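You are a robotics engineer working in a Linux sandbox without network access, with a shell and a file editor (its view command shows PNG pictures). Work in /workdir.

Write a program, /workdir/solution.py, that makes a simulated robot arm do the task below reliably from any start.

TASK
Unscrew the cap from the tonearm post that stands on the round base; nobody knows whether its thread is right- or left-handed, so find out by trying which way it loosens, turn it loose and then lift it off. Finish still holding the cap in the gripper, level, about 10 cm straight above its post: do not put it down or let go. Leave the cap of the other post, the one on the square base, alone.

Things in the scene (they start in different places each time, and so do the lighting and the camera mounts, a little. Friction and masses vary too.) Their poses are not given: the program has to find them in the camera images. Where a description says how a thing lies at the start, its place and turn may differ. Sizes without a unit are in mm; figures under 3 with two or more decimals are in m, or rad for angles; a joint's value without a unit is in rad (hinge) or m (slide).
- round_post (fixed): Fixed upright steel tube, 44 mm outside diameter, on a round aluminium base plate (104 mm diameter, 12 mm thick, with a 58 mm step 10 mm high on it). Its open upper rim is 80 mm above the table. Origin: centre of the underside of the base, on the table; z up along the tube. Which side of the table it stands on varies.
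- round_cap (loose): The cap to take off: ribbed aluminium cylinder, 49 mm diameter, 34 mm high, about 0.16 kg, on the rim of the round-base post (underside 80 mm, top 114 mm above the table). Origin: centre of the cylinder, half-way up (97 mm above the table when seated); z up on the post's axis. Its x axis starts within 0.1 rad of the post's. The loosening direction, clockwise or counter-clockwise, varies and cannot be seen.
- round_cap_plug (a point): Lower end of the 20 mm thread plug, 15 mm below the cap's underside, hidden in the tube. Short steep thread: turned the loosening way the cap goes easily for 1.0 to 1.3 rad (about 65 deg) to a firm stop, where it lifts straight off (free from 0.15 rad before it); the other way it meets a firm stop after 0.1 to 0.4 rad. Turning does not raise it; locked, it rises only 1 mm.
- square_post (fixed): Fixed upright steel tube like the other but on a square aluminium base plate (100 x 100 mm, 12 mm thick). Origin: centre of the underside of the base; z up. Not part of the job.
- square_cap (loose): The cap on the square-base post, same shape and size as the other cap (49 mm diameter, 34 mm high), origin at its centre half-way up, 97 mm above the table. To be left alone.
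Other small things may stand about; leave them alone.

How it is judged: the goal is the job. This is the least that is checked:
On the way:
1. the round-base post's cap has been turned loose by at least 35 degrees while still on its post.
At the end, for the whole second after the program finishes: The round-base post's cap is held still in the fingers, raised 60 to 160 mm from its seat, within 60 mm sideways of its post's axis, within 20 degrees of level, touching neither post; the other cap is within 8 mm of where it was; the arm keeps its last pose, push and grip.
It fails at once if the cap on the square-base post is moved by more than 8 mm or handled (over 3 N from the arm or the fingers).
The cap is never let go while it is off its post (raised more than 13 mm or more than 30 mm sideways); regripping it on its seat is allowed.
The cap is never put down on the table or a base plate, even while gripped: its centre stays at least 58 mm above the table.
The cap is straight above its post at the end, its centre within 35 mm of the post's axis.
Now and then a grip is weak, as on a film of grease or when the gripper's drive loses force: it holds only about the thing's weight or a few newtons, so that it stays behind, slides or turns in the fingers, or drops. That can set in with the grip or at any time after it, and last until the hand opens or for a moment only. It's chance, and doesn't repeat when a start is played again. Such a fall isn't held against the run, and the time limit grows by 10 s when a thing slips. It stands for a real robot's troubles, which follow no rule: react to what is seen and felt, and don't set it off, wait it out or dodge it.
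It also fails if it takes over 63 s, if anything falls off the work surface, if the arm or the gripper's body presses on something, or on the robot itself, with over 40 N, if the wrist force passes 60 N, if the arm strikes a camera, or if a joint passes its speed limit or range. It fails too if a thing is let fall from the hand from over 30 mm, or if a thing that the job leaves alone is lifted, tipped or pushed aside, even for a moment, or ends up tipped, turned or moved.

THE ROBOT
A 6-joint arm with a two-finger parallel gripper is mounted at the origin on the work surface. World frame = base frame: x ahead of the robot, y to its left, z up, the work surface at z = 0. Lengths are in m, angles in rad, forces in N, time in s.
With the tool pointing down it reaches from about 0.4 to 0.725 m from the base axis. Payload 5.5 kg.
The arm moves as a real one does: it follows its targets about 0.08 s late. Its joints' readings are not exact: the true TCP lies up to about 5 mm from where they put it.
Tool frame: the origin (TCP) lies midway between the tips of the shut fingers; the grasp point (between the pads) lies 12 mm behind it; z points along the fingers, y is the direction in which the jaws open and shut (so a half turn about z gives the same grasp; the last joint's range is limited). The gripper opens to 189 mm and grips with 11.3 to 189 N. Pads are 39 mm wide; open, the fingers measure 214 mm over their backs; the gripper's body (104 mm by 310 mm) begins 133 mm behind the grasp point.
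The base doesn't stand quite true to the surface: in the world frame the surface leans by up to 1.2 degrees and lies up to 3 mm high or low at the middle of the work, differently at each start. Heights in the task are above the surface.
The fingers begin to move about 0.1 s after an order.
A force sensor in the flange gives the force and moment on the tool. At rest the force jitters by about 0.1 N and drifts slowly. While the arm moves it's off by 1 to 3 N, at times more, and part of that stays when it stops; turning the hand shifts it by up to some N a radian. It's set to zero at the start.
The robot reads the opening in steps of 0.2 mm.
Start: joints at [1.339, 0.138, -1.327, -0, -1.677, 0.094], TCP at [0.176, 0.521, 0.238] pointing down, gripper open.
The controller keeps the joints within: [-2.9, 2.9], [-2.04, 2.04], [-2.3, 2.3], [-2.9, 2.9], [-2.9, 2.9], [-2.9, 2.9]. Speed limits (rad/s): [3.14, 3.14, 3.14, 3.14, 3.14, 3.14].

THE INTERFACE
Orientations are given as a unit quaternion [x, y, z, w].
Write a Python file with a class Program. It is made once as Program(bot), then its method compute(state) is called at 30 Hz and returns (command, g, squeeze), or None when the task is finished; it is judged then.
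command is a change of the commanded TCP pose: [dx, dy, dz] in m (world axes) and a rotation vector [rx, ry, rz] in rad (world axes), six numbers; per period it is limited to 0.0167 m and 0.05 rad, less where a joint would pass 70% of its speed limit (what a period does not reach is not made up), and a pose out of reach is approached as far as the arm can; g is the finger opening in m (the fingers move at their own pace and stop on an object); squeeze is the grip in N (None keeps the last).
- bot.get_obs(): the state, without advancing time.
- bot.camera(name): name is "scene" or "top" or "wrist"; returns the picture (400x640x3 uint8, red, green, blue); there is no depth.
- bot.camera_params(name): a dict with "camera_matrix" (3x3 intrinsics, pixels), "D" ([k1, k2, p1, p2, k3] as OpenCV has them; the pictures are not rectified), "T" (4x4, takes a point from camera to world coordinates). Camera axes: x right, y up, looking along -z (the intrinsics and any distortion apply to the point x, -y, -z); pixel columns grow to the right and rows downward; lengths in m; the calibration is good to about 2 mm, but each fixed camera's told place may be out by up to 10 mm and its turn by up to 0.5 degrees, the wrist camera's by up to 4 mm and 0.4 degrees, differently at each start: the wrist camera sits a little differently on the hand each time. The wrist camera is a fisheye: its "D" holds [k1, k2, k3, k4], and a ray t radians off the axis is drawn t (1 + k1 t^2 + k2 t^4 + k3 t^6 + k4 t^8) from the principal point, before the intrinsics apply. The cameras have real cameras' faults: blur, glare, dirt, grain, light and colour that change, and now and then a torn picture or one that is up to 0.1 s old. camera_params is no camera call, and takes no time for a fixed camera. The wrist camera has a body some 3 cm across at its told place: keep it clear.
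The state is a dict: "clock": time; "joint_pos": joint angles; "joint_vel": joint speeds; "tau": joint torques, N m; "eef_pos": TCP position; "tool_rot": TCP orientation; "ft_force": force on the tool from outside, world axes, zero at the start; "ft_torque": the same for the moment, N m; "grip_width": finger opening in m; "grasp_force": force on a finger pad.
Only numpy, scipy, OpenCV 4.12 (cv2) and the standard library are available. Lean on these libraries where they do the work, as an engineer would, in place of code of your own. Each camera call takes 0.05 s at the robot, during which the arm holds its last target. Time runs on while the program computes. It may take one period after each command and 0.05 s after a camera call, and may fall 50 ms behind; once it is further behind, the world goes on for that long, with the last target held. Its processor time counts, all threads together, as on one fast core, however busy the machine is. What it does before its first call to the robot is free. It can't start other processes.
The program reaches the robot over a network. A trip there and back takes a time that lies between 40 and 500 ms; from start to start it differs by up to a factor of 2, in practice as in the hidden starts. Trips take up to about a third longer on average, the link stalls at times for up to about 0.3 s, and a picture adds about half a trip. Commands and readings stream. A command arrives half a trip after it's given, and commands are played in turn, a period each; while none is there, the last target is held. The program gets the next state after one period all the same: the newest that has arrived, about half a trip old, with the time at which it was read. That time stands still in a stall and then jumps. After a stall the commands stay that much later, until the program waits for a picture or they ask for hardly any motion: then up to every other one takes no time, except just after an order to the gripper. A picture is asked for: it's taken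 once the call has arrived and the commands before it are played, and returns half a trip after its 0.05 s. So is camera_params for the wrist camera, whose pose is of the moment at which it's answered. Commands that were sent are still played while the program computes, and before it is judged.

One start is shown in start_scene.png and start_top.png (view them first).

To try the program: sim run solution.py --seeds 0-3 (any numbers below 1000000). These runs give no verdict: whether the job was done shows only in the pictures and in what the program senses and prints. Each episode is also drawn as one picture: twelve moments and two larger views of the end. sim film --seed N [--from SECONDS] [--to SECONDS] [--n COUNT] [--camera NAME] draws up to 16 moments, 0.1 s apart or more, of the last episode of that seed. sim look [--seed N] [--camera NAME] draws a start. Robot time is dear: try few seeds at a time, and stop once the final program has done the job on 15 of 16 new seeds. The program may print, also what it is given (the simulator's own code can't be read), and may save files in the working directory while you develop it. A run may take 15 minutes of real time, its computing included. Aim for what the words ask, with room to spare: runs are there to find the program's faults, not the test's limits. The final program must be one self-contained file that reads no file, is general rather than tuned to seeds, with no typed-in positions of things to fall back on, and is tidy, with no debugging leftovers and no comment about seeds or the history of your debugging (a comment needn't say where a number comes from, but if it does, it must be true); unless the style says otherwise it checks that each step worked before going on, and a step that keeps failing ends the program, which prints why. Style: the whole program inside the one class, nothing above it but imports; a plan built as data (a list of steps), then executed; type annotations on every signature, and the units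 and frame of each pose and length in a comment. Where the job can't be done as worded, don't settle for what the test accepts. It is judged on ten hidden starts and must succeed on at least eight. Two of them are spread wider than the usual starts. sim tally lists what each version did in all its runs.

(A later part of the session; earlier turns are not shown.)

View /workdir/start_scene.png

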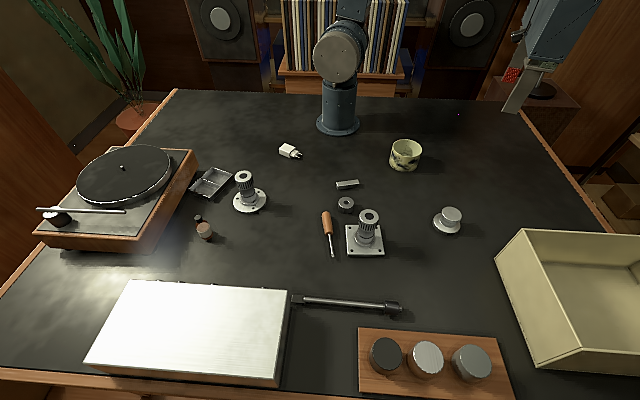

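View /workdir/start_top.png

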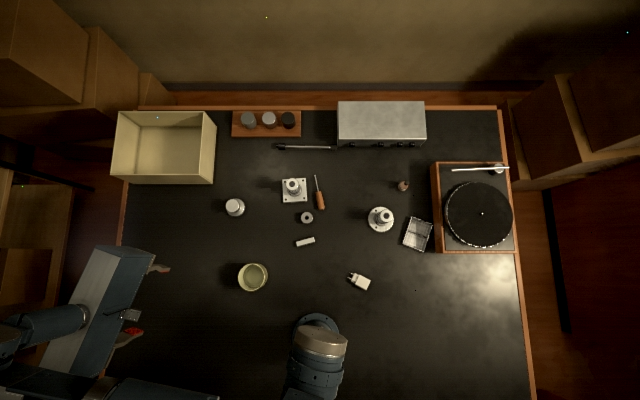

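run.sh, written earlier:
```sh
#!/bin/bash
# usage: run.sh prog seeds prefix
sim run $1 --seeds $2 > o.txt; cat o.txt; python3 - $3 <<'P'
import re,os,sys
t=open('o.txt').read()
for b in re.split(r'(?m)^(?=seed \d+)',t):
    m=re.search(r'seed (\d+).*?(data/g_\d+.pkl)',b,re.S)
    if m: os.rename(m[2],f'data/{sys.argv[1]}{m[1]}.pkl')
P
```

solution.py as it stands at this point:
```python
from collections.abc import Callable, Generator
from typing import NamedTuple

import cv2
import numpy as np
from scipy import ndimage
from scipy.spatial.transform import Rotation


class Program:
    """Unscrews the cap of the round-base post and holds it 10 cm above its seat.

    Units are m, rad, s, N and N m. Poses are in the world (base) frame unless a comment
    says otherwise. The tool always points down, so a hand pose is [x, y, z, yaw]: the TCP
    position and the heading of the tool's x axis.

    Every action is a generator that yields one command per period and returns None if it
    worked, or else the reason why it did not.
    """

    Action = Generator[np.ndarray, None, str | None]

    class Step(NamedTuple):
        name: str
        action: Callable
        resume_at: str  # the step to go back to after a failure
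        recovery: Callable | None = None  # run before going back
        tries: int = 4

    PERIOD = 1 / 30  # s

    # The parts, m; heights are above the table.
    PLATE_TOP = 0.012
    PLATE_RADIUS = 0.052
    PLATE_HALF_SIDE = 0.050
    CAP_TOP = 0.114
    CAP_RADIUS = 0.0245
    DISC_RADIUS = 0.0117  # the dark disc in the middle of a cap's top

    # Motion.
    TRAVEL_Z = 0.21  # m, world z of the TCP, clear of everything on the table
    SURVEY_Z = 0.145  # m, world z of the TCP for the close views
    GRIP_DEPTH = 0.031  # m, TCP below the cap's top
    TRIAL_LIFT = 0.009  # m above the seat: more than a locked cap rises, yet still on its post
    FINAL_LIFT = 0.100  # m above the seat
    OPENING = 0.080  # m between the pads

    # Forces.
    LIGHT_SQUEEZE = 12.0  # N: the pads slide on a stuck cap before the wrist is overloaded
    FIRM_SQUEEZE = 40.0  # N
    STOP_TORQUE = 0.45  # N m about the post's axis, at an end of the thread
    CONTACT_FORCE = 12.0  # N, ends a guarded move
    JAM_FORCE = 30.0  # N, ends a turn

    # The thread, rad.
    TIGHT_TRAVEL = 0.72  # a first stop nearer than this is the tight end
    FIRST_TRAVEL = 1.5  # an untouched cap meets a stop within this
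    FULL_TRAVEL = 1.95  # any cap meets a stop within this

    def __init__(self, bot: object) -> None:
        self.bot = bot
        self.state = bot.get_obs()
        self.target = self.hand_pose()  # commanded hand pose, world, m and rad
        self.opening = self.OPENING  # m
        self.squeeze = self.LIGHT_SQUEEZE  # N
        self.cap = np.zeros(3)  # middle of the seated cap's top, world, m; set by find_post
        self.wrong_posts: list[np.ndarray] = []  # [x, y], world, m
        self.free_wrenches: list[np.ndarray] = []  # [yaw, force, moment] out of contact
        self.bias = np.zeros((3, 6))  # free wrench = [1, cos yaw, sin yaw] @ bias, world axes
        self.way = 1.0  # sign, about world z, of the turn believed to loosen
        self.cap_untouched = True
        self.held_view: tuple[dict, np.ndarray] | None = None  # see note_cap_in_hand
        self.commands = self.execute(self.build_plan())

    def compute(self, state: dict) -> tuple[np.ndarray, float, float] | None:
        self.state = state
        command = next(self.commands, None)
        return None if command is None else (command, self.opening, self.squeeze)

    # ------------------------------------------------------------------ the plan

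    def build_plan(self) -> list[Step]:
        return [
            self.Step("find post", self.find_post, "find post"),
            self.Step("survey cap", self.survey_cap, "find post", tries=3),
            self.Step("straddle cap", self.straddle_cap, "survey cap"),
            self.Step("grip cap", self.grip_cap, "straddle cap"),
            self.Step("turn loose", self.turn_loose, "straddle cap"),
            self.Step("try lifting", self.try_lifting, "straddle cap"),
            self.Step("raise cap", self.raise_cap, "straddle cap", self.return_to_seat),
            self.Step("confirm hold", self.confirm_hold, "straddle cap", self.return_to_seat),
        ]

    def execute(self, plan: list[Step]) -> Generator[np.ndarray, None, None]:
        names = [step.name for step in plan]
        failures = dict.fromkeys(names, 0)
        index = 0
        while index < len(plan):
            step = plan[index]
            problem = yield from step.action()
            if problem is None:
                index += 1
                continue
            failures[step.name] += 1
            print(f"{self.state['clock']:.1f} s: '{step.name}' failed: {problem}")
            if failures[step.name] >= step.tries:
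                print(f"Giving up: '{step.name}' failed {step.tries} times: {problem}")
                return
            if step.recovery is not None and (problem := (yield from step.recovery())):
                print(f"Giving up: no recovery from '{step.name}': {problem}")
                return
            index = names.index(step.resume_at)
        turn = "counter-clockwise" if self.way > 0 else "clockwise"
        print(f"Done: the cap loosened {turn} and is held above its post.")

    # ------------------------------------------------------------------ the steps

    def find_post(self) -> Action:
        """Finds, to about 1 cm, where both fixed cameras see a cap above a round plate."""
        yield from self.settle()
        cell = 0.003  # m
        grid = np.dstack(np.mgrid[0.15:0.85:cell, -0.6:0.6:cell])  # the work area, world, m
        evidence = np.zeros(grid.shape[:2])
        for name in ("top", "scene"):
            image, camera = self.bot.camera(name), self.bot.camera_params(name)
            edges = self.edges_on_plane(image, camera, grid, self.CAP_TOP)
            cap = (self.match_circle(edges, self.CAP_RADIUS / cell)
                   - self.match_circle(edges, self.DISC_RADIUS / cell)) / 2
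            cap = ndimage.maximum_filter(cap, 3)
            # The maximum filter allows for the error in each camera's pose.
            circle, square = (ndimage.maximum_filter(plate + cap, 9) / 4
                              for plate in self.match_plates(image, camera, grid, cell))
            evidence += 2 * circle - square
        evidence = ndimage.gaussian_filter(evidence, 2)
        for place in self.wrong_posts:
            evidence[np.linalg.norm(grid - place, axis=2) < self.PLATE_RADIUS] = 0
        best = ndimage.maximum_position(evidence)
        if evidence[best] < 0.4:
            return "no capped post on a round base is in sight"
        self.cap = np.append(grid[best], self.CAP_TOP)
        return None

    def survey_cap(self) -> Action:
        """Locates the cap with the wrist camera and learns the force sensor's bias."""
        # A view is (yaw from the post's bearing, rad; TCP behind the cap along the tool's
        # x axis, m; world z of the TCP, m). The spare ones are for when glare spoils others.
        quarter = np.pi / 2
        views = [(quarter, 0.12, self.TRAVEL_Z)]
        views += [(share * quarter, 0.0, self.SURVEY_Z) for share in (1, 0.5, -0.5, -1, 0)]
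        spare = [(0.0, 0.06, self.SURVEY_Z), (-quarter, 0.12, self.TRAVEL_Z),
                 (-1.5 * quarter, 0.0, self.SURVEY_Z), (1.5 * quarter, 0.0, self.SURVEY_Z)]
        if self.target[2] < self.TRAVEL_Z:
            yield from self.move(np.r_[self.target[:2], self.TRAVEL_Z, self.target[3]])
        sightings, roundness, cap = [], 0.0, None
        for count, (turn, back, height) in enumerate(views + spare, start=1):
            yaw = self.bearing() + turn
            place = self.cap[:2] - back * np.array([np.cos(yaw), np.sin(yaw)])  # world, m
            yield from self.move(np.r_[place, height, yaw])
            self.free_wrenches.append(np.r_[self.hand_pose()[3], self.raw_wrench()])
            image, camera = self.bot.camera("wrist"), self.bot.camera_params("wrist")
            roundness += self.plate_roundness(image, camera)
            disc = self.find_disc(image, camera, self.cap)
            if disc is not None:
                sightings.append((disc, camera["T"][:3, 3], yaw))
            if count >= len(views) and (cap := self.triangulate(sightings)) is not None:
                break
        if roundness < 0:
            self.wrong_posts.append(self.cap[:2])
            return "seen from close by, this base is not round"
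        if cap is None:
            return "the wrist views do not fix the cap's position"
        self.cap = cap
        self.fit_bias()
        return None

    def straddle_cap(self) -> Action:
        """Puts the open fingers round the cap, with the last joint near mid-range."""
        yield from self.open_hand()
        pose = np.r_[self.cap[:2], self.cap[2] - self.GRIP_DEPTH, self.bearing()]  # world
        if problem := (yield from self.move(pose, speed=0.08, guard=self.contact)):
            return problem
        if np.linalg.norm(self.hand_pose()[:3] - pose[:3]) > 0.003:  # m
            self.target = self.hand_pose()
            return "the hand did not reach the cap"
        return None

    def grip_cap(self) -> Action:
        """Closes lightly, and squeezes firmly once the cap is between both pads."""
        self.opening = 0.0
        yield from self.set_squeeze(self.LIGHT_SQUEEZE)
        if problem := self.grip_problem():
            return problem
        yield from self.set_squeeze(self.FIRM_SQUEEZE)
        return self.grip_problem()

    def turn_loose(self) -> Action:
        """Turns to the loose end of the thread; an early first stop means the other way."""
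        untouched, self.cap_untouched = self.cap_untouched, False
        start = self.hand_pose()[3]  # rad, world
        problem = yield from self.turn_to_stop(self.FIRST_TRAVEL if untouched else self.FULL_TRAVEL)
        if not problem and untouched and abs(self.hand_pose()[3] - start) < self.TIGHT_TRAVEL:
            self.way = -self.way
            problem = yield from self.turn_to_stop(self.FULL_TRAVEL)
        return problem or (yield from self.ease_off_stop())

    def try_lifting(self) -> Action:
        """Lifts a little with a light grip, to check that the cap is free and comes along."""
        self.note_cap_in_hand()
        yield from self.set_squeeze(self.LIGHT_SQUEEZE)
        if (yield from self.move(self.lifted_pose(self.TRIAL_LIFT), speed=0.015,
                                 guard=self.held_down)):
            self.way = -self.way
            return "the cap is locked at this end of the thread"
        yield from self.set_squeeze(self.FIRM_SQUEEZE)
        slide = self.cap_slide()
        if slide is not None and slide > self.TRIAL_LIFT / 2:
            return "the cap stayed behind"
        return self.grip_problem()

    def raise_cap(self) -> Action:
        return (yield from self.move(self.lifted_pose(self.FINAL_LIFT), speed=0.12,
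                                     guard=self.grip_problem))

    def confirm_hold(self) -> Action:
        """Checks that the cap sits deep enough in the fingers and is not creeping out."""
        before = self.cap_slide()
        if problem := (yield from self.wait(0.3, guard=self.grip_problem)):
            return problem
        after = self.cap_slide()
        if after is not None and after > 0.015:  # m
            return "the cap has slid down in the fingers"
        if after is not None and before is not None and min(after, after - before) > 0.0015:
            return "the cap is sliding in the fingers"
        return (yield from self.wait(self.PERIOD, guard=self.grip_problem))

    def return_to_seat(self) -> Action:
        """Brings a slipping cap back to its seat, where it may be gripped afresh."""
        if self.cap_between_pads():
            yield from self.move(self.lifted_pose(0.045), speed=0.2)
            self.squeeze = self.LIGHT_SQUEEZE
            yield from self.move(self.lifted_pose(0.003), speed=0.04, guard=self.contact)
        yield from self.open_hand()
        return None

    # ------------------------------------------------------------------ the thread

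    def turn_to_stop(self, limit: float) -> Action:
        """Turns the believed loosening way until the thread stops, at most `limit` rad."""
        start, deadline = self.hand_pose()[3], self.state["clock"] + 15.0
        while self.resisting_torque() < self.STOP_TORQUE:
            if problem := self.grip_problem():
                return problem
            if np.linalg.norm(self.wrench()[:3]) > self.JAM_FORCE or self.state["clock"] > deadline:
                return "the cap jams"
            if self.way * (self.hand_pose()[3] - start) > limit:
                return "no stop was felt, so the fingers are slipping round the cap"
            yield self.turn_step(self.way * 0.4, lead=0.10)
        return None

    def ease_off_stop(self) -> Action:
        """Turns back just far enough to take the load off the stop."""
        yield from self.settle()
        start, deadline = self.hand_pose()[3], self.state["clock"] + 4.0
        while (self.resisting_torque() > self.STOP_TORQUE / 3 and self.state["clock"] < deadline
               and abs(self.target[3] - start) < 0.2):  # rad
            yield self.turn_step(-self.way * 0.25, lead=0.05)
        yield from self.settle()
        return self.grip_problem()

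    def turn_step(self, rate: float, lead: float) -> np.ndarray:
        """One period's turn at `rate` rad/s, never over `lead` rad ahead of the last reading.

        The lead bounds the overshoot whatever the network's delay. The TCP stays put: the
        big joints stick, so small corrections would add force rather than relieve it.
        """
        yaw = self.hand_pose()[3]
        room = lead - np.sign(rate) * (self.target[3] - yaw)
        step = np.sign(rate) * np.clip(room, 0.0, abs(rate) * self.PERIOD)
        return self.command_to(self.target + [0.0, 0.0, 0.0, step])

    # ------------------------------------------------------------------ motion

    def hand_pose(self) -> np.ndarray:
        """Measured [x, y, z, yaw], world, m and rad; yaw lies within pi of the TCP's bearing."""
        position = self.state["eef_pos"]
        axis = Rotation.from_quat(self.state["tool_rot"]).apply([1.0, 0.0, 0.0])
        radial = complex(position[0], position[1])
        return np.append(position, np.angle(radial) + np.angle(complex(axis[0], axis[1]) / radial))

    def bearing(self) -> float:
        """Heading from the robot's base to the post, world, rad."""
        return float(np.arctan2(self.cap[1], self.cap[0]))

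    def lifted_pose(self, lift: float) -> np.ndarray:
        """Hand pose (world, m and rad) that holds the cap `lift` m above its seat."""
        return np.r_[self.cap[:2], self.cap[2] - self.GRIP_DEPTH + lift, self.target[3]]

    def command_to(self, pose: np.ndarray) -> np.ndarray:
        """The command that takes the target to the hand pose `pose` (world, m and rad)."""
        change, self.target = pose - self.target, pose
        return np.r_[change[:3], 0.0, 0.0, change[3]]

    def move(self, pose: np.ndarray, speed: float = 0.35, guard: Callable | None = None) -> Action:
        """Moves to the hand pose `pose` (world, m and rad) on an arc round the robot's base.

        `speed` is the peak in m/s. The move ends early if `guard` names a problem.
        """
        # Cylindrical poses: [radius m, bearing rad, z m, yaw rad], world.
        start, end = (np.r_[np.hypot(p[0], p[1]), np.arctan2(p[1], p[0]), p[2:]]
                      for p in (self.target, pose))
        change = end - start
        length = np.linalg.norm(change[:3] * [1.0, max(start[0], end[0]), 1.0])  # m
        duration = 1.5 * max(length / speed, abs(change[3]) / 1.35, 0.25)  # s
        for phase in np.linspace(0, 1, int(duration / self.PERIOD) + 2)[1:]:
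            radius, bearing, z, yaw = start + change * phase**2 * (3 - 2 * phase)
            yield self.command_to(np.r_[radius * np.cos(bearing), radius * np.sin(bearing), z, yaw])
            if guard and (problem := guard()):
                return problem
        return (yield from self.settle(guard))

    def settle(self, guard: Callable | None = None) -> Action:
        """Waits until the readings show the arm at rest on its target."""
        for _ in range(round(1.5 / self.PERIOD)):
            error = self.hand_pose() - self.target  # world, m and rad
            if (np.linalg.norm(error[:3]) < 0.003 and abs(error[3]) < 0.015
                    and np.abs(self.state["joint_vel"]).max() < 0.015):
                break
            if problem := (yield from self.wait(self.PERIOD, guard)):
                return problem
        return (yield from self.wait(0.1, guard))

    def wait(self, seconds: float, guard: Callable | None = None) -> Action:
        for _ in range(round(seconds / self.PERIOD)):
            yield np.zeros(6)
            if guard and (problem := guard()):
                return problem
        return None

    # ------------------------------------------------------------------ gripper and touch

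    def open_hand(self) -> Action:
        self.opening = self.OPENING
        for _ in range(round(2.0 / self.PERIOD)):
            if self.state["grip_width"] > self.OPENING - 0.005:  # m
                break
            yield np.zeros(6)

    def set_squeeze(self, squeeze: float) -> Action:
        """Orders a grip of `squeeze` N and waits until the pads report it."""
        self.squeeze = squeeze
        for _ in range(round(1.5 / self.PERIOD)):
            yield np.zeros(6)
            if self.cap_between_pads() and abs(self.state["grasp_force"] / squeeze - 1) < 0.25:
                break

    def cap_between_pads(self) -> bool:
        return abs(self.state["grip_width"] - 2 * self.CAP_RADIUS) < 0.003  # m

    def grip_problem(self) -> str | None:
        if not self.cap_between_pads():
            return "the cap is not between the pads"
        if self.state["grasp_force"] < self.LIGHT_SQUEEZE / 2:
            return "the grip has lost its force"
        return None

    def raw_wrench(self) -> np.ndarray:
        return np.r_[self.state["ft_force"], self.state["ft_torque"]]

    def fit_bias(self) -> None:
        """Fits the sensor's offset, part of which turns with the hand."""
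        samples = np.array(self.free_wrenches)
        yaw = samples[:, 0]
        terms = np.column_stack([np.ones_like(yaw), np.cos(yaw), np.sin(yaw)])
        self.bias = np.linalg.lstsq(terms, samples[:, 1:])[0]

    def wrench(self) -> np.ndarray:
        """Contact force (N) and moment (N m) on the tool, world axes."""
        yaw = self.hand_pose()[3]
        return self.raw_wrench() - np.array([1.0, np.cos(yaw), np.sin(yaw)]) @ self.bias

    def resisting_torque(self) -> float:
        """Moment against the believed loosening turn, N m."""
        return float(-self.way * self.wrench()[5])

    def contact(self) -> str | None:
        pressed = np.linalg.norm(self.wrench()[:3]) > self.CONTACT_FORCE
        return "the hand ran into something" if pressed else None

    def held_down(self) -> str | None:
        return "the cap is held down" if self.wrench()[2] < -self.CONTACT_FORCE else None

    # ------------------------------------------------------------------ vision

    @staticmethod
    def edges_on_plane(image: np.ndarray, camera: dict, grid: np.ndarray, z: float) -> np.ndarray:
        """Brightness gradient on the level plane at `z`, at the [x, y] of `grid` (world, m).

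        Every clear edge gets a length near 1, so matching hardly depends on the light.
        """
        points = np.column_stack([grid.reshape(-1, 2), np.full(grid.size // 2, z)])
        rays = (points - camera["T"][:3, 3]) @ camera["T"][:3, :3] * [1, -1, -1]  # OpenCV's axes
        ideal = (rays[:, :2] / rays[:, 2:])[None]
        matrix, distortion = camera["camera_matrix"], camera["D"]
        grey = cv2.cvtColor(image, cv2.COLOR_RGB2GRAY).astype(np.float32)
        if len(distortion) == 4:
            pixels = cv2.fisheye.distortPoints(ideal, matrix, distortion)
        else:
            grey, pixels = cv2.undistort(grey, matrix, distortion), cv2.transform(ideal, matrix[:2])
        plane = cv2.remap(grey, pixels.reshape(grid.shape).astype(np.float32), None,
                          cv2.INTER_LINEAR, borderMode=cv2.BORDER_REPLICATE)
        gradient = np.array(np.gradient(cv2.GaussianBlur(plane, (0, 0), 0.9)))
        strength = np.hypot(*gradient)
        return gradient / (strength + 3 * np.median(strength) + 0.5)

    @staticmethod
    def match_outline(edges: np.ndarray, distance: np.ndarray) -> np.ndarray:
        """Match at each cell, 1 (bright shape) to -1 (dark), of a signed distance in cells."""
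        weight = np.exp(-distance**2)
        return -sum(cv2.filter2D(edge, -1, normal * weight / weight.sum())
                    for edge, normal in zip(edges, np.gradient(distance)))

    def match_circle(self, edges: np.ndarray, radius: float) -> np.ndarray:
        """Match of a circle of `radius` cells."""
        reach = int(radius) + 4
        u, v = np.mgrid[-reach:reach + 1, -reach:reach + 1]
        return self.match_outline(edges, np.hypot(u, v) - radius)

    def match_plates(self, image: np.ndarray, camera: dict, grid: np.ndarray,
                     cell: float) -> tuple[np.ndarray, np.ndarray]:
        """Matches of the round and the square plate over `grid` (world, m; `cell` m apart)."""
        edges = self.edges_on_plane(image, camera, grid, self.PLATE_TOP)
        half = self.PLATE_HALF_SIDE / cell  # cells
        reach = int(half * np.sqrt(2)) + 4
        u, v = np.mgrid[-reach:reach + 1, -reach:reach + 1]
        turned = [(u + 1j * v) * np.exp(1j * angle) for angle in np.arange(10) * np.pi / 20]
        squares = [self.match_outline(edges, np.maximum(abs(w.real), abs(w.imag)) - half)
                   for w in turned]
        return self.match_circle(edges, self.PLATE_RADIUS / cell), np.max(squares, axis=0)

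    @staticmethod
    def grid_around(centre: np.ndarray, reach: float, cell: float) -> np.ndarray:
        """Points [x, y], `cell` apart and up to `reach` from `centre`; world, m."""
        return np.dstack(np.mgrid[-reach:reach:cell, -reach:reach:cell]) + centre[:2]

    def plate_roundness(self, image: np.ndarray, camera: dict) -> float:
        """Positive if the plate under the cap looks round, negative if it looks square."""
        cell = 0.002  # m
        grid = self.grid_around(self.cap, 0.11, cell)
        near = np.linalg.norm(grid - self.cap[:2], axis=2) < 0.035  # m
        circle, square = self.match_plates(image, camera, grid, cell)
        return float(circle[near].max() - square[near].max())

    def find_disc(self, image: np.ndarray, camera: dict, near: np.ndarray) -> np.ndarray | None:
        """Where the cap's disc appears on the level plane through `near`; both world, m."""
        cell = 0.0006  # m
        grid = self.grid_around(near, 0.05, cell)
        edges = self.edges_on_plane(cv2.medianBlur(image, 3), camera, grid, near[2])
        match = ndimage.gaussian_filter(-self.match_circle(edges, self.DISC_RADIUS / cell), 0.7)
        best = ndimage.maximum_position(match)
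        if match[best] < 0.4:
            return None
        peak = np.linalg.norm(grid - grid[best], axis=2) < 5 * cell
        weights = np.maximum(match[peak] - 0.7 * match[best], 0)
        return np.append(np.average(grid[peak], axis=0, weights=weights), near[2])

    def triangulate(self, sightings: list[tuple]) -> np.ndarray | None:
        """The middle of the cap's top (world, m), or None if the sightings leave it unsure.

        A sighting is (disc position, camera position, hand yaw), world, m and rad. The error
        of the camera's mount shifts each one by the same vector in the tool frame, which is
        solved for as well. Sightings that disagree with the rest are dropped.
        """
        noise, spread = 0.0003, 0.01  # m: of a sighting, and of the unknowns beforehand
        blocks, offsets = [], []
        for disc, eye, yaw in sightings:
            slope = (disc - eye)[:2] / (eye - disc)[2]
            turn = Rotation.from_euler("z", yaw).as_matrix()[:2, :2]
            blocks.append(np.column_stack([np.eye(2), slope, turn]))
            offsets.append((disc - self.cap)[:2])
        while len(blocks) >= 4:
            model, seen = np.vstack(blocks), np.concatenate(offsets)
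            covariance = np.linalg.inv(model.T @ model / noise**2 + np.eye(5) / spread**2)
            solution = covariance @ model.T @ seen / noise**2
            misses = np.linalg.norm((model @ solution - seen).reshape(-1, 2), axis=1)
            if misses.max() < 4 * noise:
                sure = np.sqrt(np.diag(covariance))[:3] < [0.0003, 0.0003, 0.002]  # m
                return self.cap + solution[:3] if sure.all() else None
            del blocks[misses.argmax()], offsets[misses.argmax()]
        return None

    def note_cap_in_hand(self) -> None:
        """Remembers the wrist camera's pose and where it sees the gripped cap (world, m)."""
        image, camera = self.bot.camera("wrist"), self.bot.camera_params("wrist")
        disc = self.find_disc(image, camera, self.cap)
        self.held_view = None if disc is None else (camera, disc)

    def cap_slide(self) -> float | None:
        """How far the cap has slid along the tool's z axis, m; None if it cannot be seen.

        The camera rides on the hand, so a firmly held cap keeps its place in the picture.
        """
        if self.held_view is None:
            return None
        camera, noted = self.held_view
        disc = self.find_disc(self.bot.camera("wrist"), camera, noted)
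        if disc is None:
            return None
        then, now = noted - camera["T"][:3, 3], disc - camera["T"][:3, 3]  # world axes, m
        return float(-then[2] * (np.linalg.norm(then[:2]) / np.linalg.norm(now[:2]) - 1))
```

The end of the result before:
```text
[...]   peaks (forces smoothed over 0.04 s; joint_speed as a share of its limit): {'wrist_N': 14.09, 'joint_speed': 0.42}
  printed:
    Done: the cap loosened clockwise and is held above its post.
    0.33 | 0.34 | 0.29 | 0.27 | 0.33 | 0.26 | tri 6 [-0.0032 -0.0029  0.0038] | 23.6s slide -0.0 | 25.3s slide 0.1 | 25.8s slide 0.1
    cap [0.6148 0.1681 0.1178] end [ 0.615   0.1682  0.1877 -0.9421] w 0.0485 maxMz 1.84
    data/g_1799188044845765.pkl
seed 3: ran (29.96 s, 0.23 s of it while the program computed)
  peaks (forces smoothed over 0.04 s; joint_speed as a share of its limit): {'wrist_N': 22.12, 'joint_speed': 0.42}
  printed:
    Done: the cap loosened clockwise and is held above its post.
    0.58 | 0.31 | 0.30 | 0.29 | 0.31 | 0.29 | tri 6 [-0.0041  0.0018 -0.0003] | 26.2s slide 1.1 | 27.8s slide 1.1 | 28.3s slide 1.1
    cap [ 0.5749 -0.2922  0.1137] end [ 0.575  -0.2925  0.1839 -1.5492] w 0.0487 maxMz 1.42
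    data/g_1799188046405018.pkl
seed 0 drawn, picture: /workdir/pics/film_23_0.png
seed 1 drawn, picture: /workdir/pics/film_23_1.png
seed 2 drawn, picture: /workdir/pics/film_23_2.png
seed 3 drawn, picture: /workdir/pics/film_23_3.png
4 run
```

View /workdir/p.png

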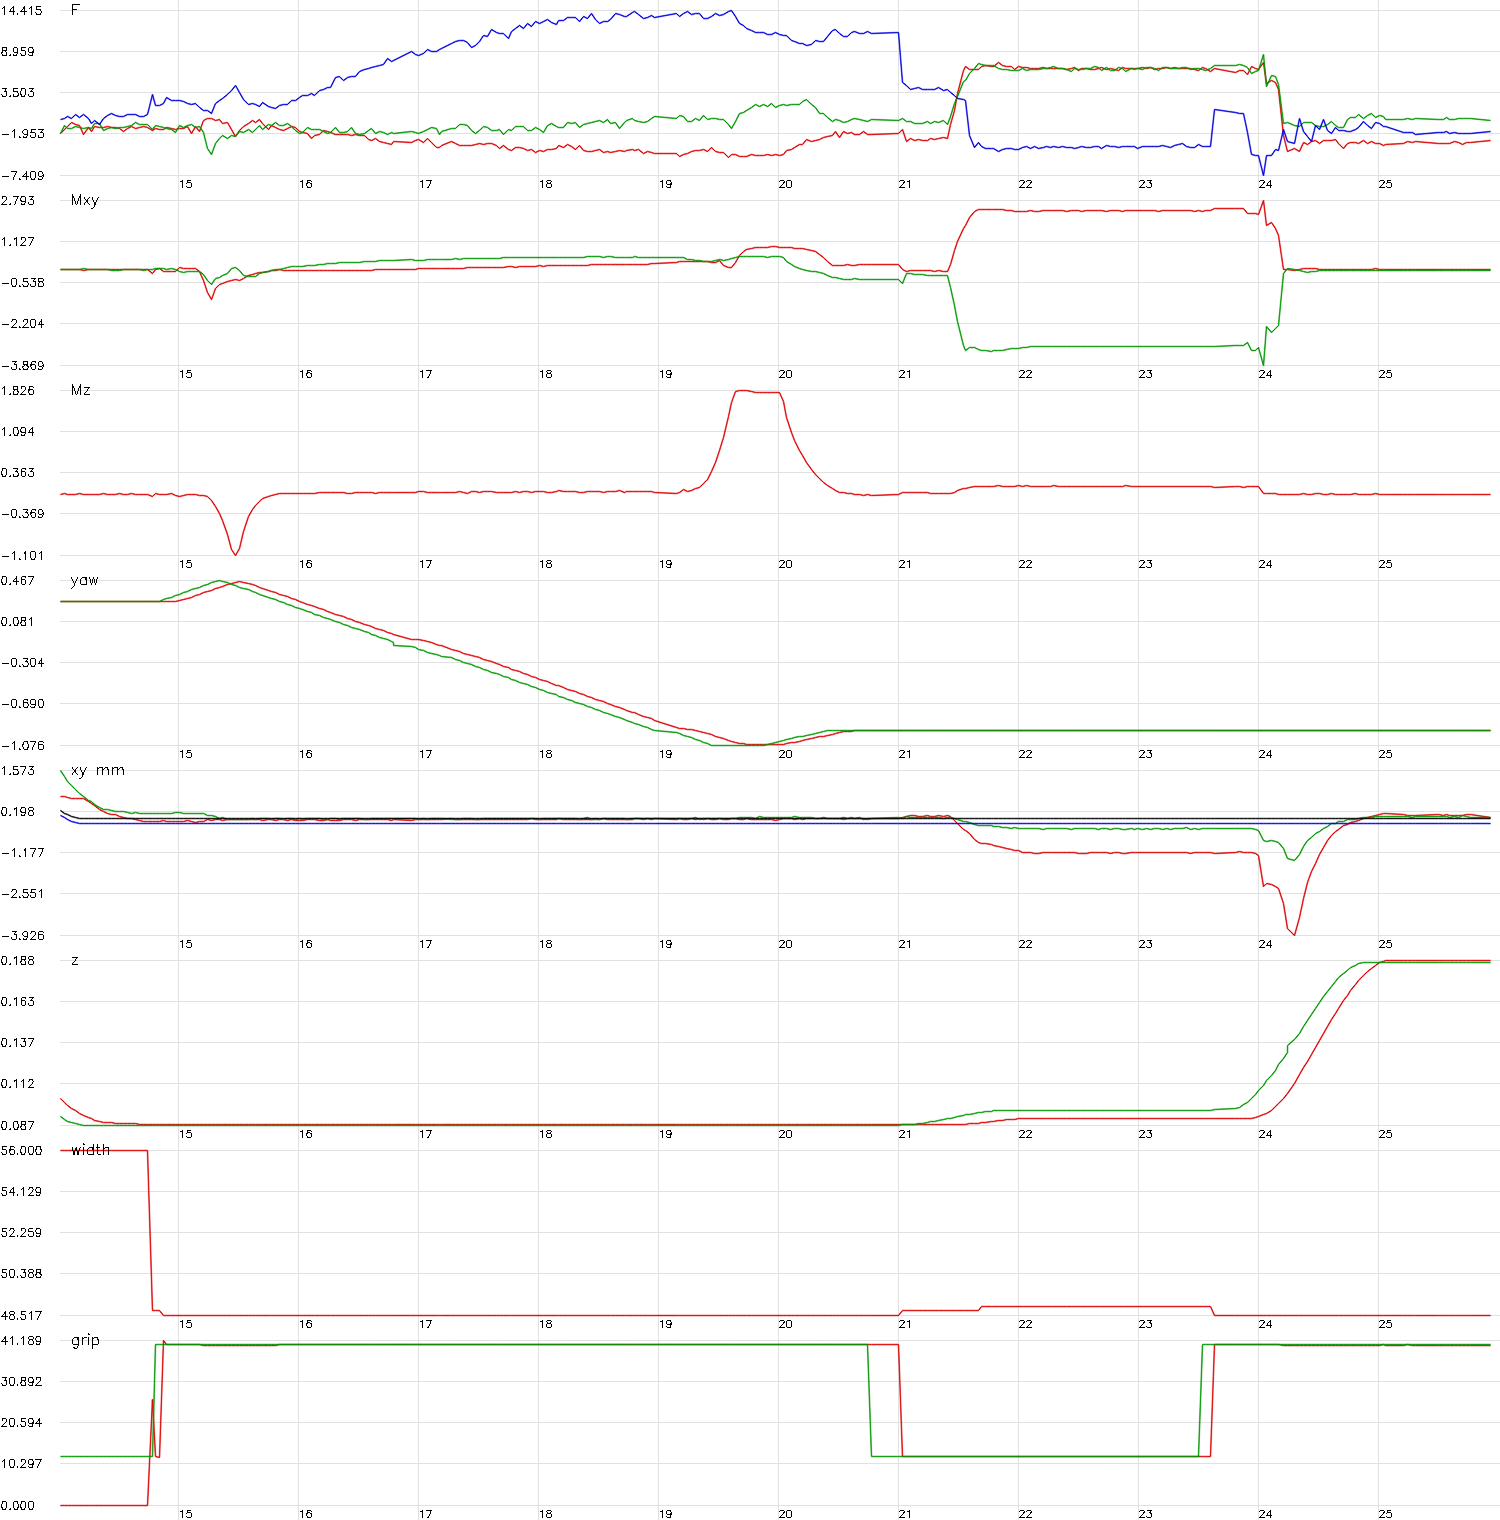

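```bash
cd /workdir; python3 dev/plot.py data/c3.pkl 16; cat > dev/sheet.py <<'E'
import pickle,cv2,numpy as np,sys
P=[p[1][100:340,210:450,::-1] for p in pickle.load(open(sys.argv[1],'rb'))[1] if p[0]=='wrist']
while len(P)%6: P.append(P[0]*0)
cv2.imwrite('m1.png',np.vstack([np.hstack(P[i:i+6]) for i in range(0,len(P),6)]))
E
python3 dev/sheet.py data/c0.pkl
```

View /workdir/p.png

View /workdir/m1.png

View /workdir/pics/film_23_0.png

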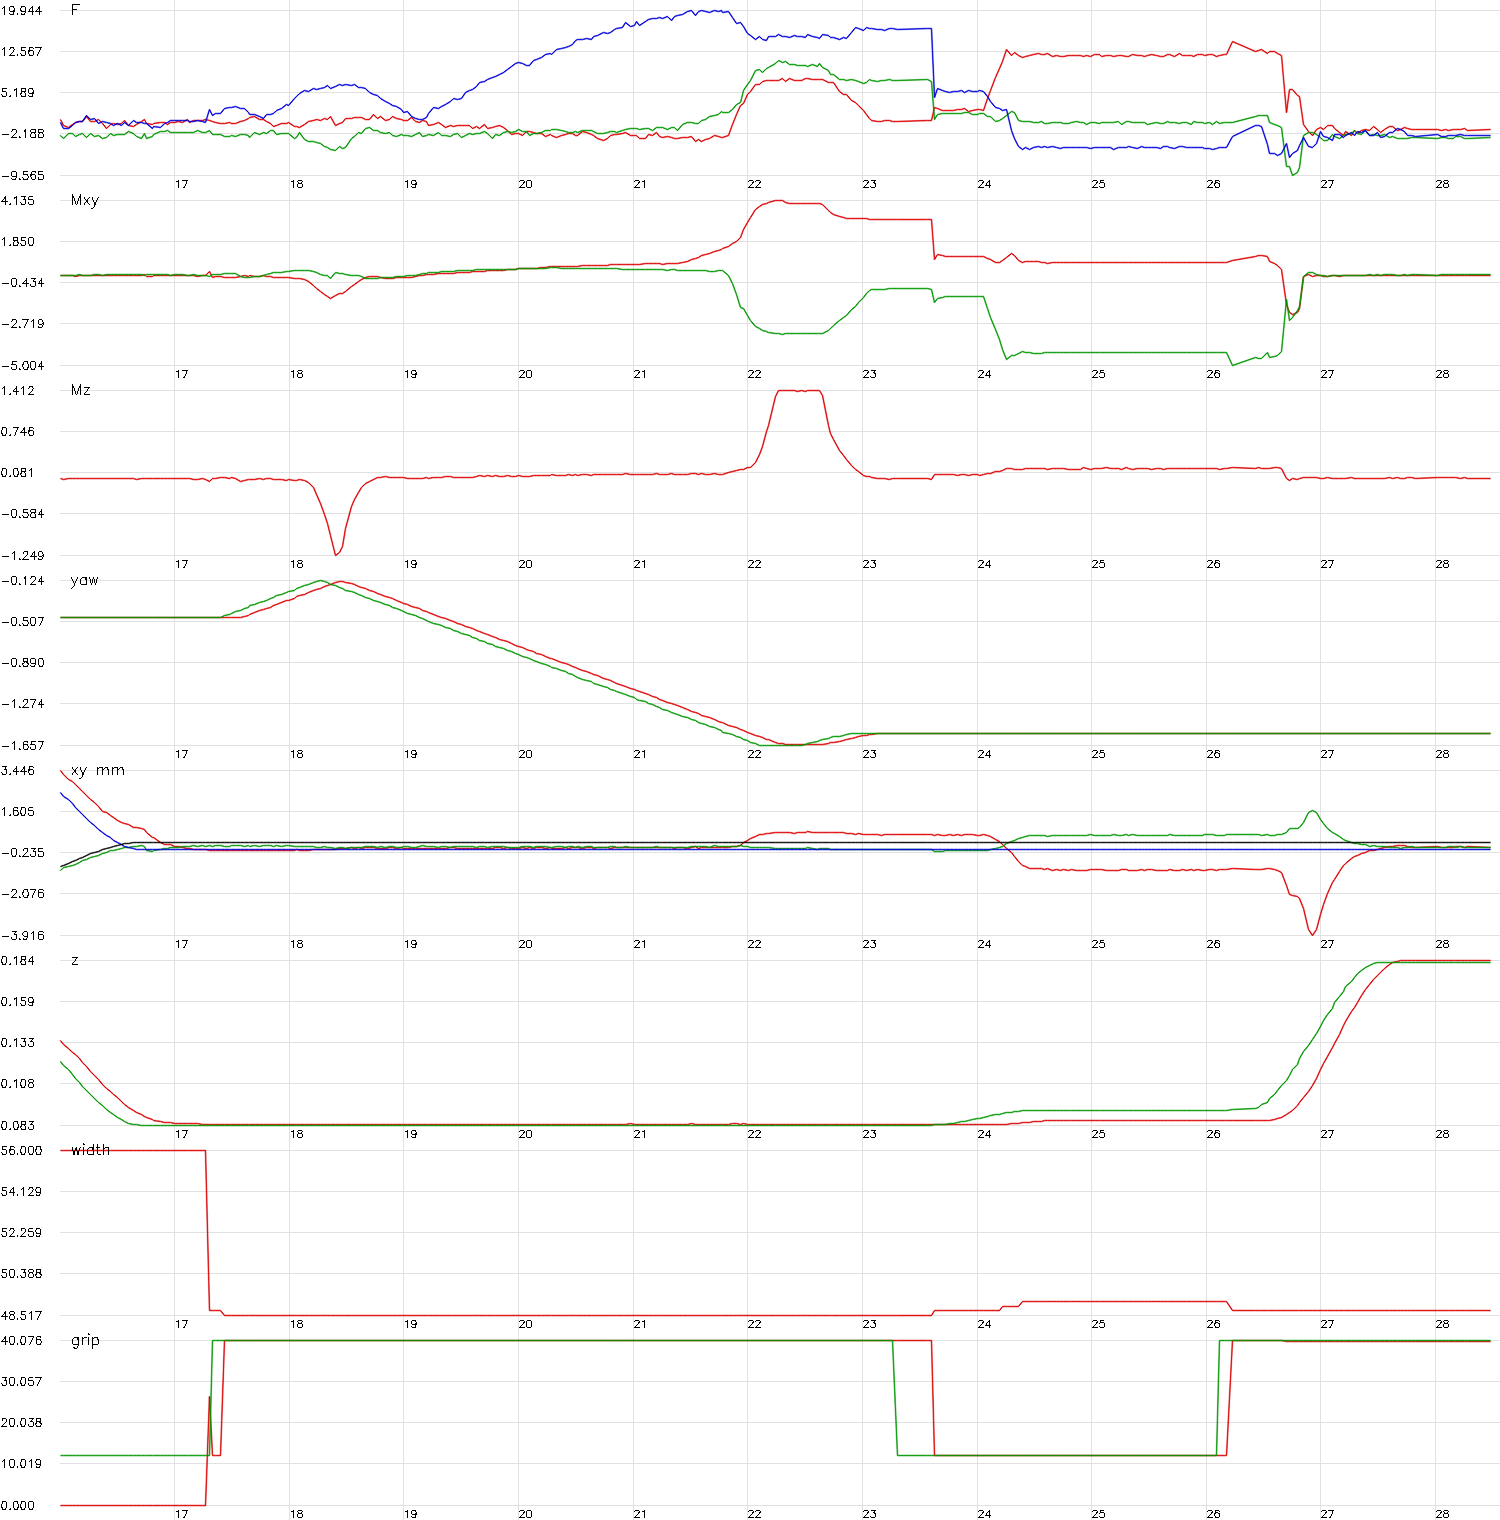

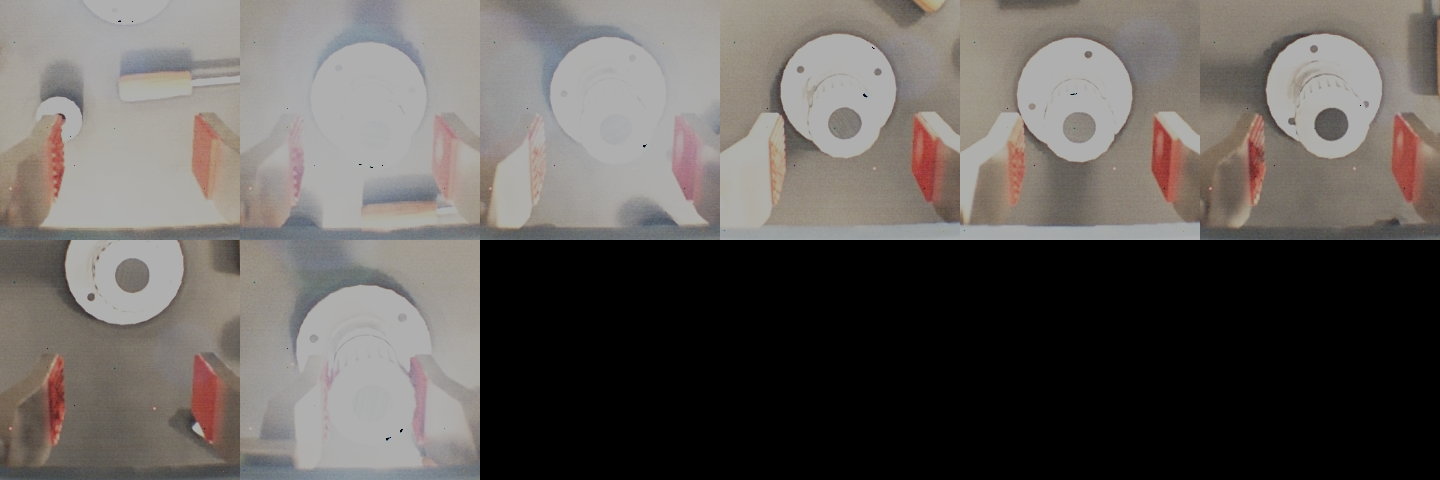

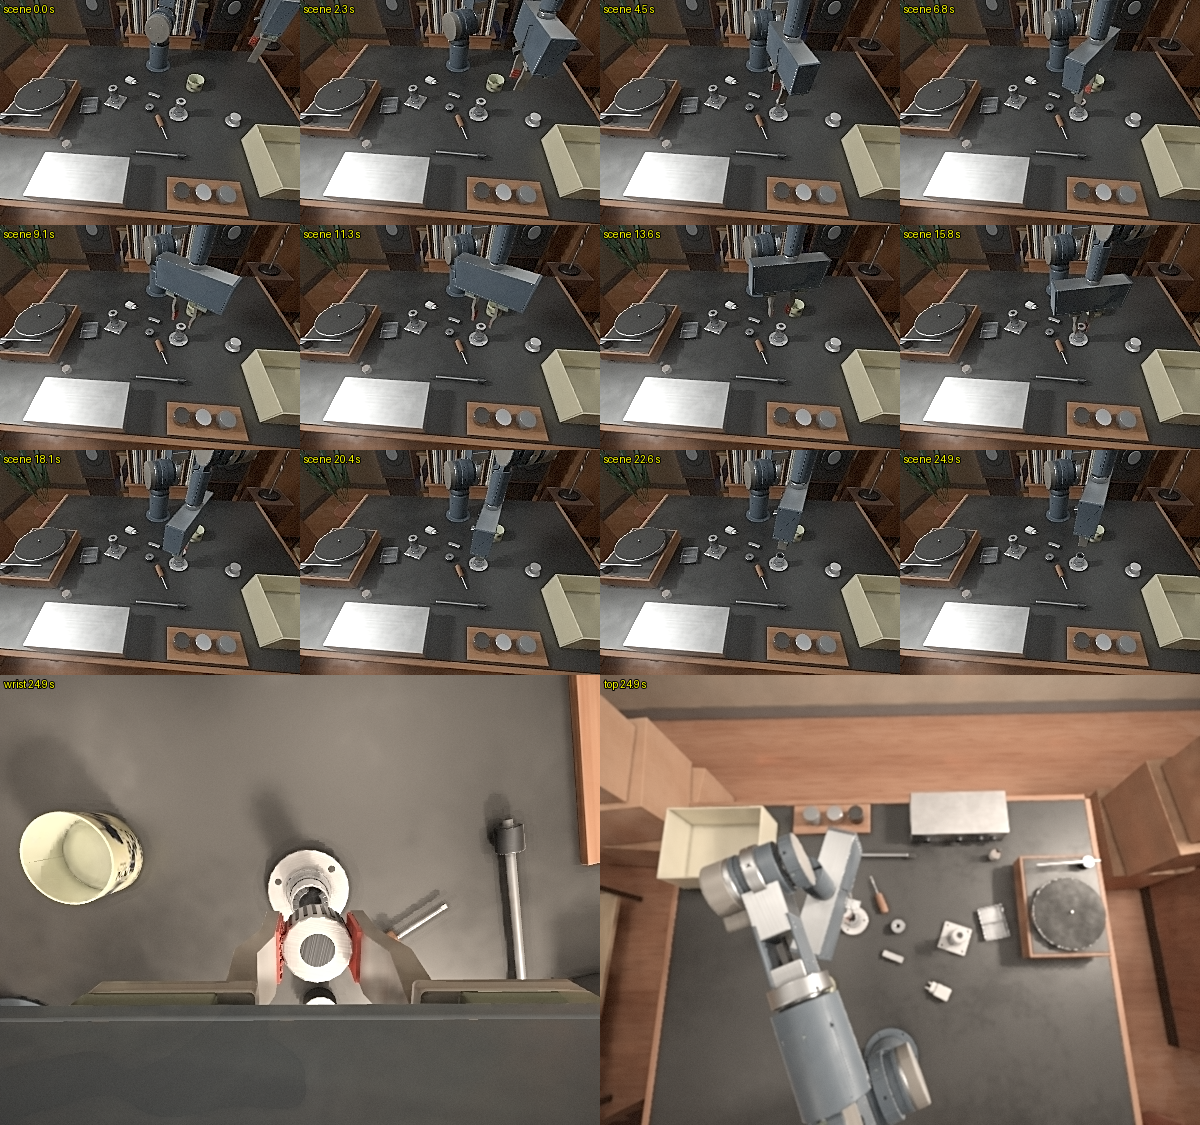

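```bash
cd /workdir; python3 - <<'E'
t=open('solution.py').read()
a=t.index('    def try_lifting');b=t.index('    def raise_cap')
t=t[:a]+'''    def try_lifting(self) -> Action:
        """Lifts a little, slowly, to check that the cap is free and comes along."""
        self.note_cap_in_hand()
        seat = self.hand_pose()[2]  # m, world z of the TCP
        while (z := self.hand_pose()[2]) < seat + self.TRIAL_LIFT:
            if self.wrench()[2] < -self.LOCKED_PULL:
                self.way = -self.way
                return "the cap is locked at this end of the thread"
            step = np.clip(z + 0.02 - self.target[2], 0.0, 0.015 * self.PERIOD)  # m
            yield self.command_to(self.target + [0.0, 0.0, step, 0.0])
        slide = self.cap_slide()
        if slide is not None and slide > self.TRIAL_LIFT * 0.8:
            return "the cap stayed behind"
        return self.grip_problem()

'''+t[b:]
t=t.replace("TRIAL_LIFT = 0.009","TRIAL_LIFT = 0.005").replace("    JAM_FORCE =","    LOCKED_PULL = 15.0  # N: a cap that resists this much is locked\n    JAM_FORCE =")
open('solution.py','w').write(t)
E
cat > dev/inj1.py <<'E'

P1=Program
class Program(P1):
    TIGHT_TRAVEL=0.0
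    def confirm_hold(s):
        yield from super().confirm_hold()
        s.opening=.0505
        yield from s.wait(1.5)
        s.bot.camera('wrist');s.bot.camera_params('wrist')
E
cat solution.py dev/wrap.py dev/inj1.py > dev/t.py; dev/run.sh dev/t.py 2-3 d; python3 dev/plot.py data/d3.pkl 16
cat > dev/dsc.py <<'E'
import pickle,sys,numpy as np,cv2
from scipy import ndimage
np.set_printoptions(precision=2,suppress=True)
for fl in ('0.5','0.1','0.03'):
    ns={};exec(open('solution.py').read().replace('np.median(strength) + 0.5','np.median(strength) + '+fl),ns);P=ns['Program'].__new__(ns['Program'])
    for f in sys.argv[1:]:
        L,pics,cap=pickle.load(open(f,'rb'));o=[]
        for n,i,p,_ in pics:
            if n!='wrist' or p is None: continue
            g=P.grid_around(cap,.05,.0006);m=ndimage.gaussian_filter(-P.match_circle(P.edges_on_plane(cv2.medianBlur(i,3),p,g,cap[2]),.0117/.0006),.7)
            b=ndimage.maximum_position(m);o.append('%.2f/%.2f%s'%(m[b],m[np.linalg.norm(g-g[b],axis=2)>.005].max(),np.round((g[b]-cap[:2])*1e3)))
        print(fl,f,*o)
E
python3 dev/dsc.py data/c0.pkl data/c1.pkl data/c3.pkl
```

View /workdir/p.png

```text
seed 2: stopped at 17.67 s: the force at the wrist passed 60 N (17.67 s, 0.24 s of it while the program computed)
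  peaks (forces smoothed over 0.04 s; joint_speed as a share of its limit): {'wrist_N': 60.33, 'joint_speed': 0.42}
  printed:
    17.4 s: 'try lifting' failed: the cap is locked at this end of the thread
seed 3: ran (33.41 s, 0.24 s of it while the program computed)
  peaks (forces smoothed over 0.04 s; joint_speed as a share of its limit): {'wrist_N': 45.47, 'joint_speed': 0.42}
  printed:
    20.3 s: 'try lifting' failed: the cap is locked at this end of the thread
    Done: the cap loosened clockwise and is held above its post.
    0.58 | 0.30 | 0.30 | 0.29 | 0.31 | 0.29 | tri 6 [-0.0041  0.0018 -0.0003] | 28.0s slide -1.8 | 29.5s slide -1.1 | 30.0s slide -1.1
    cap [ 0.5749 -0.2922  0.1137] end [ 0.575  -0.2921  0.1831 -1.73  ] w 0.0505 maxMz 1.45
    data/g_1799188241519966.pkl
seed 2 drawn, picture: /workdir/pics/film_25_2.png
seed 3 drawn, picture: /workdir/pics/film_25_3.png
2 run
0.5 data/c0.pkl 0.23/0.23[-13.  38.] 0.48/0.39[ 48. -45.] 0.40/0.34[-1. -6.] 0.78/0.35[-6.  1.] 0.75/0.32[-3.  5.] 0.87/0.34[-4. -3.] 0.80/0.28[-4. -3.] 0.27/0.23[35.  2.]
0.5 data/c1.pkl 0.85/0.28[-2. -4.] 0.82/0.33[-2. -4.] 0.82/0.35[-4. -1.] 0.76/0.31[-1.  4.] 0.80/0.32[2. 4.] 0.79/0.31[-4.  2.] 0.72/0.30[-4. -3.]
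0.5 data/c3.pkl 0.88/0.30[-0. -3.] 0.82/0.32[-0. -3.] 0.79/0.28[-2. -2.] 0.87/0.31[-2.  2.] 0.87/0.26[0. 3.] 0.81/0.34[-3.  0.] 0.81/0.35[-1.  2.]
0.1 data/c0.pkl 0.33/0.33[-48. -22.] 0.54/0.46[ 48. -45.] 0.49/0.40[-1. -6.] 0.81/0.37[-6.  1.] 0.78/0.34[-3.  5.] 0.89/0.36[-4. -3.] 0.83/0.30[-4. -3.] 0.29/0.26[35.  2.]
0.1 data/c1.pkl 0.87/0.29[-2. -4.] 0.84/0.35[-2. -4.] 0.84/0.37[-4. -1.] 0.77/0.32[-1.  4.] 0.82/0.33[2. 4.] 0.81/0.33[-4.  2.] 0.73/0.31[-4. -3.]
0.1 data/c3.pkl 0.90/0.31[-0. -3.] 0.83/0.33[-0. -3.] 0.80/0.29[-2. -2.] 0.89/0.32[-2.  2.] 0.89/0.28[0. 3.] 0.83/0.36[-3.  0.] 0.82/0.36[-1.  2.]
0.03 data/c0.pkl 0.45/0.39[ 3. -4.] 0.55/0.48[ 48. -45.] 0.52/0.41[-1. -6.] 0.82/0.37[-6.  1.] 0.79/0.34[-3.  5.] 0.89/0.36[-4. -3.] 0.83/0.31[-4. -3.] 0.29/0.27[35.  2.]
0.03 data/c1.pkl 0.87/0.29[-2. -4.] 0.84/0.35[-2. -4.] 0.84/0.37[-4. -1.] 0.78/0.32[-1.  4.] 0.82/0.34[2. 4.] 0.81/0.33[-4.  2.] 0.73/0.31[-4. -3.]
0.03 data/c3.pkl 0.90/0.32[-0. -3.] 0.83/0.33[-0. -3.] 0.80/0.30[-2. -2.] 0.89/0.33[-2.  2.] 0.89/0.29[0. 3.] 0.83/0.36[-3.  0.] 0.82/0.37[-1.  2.]
```

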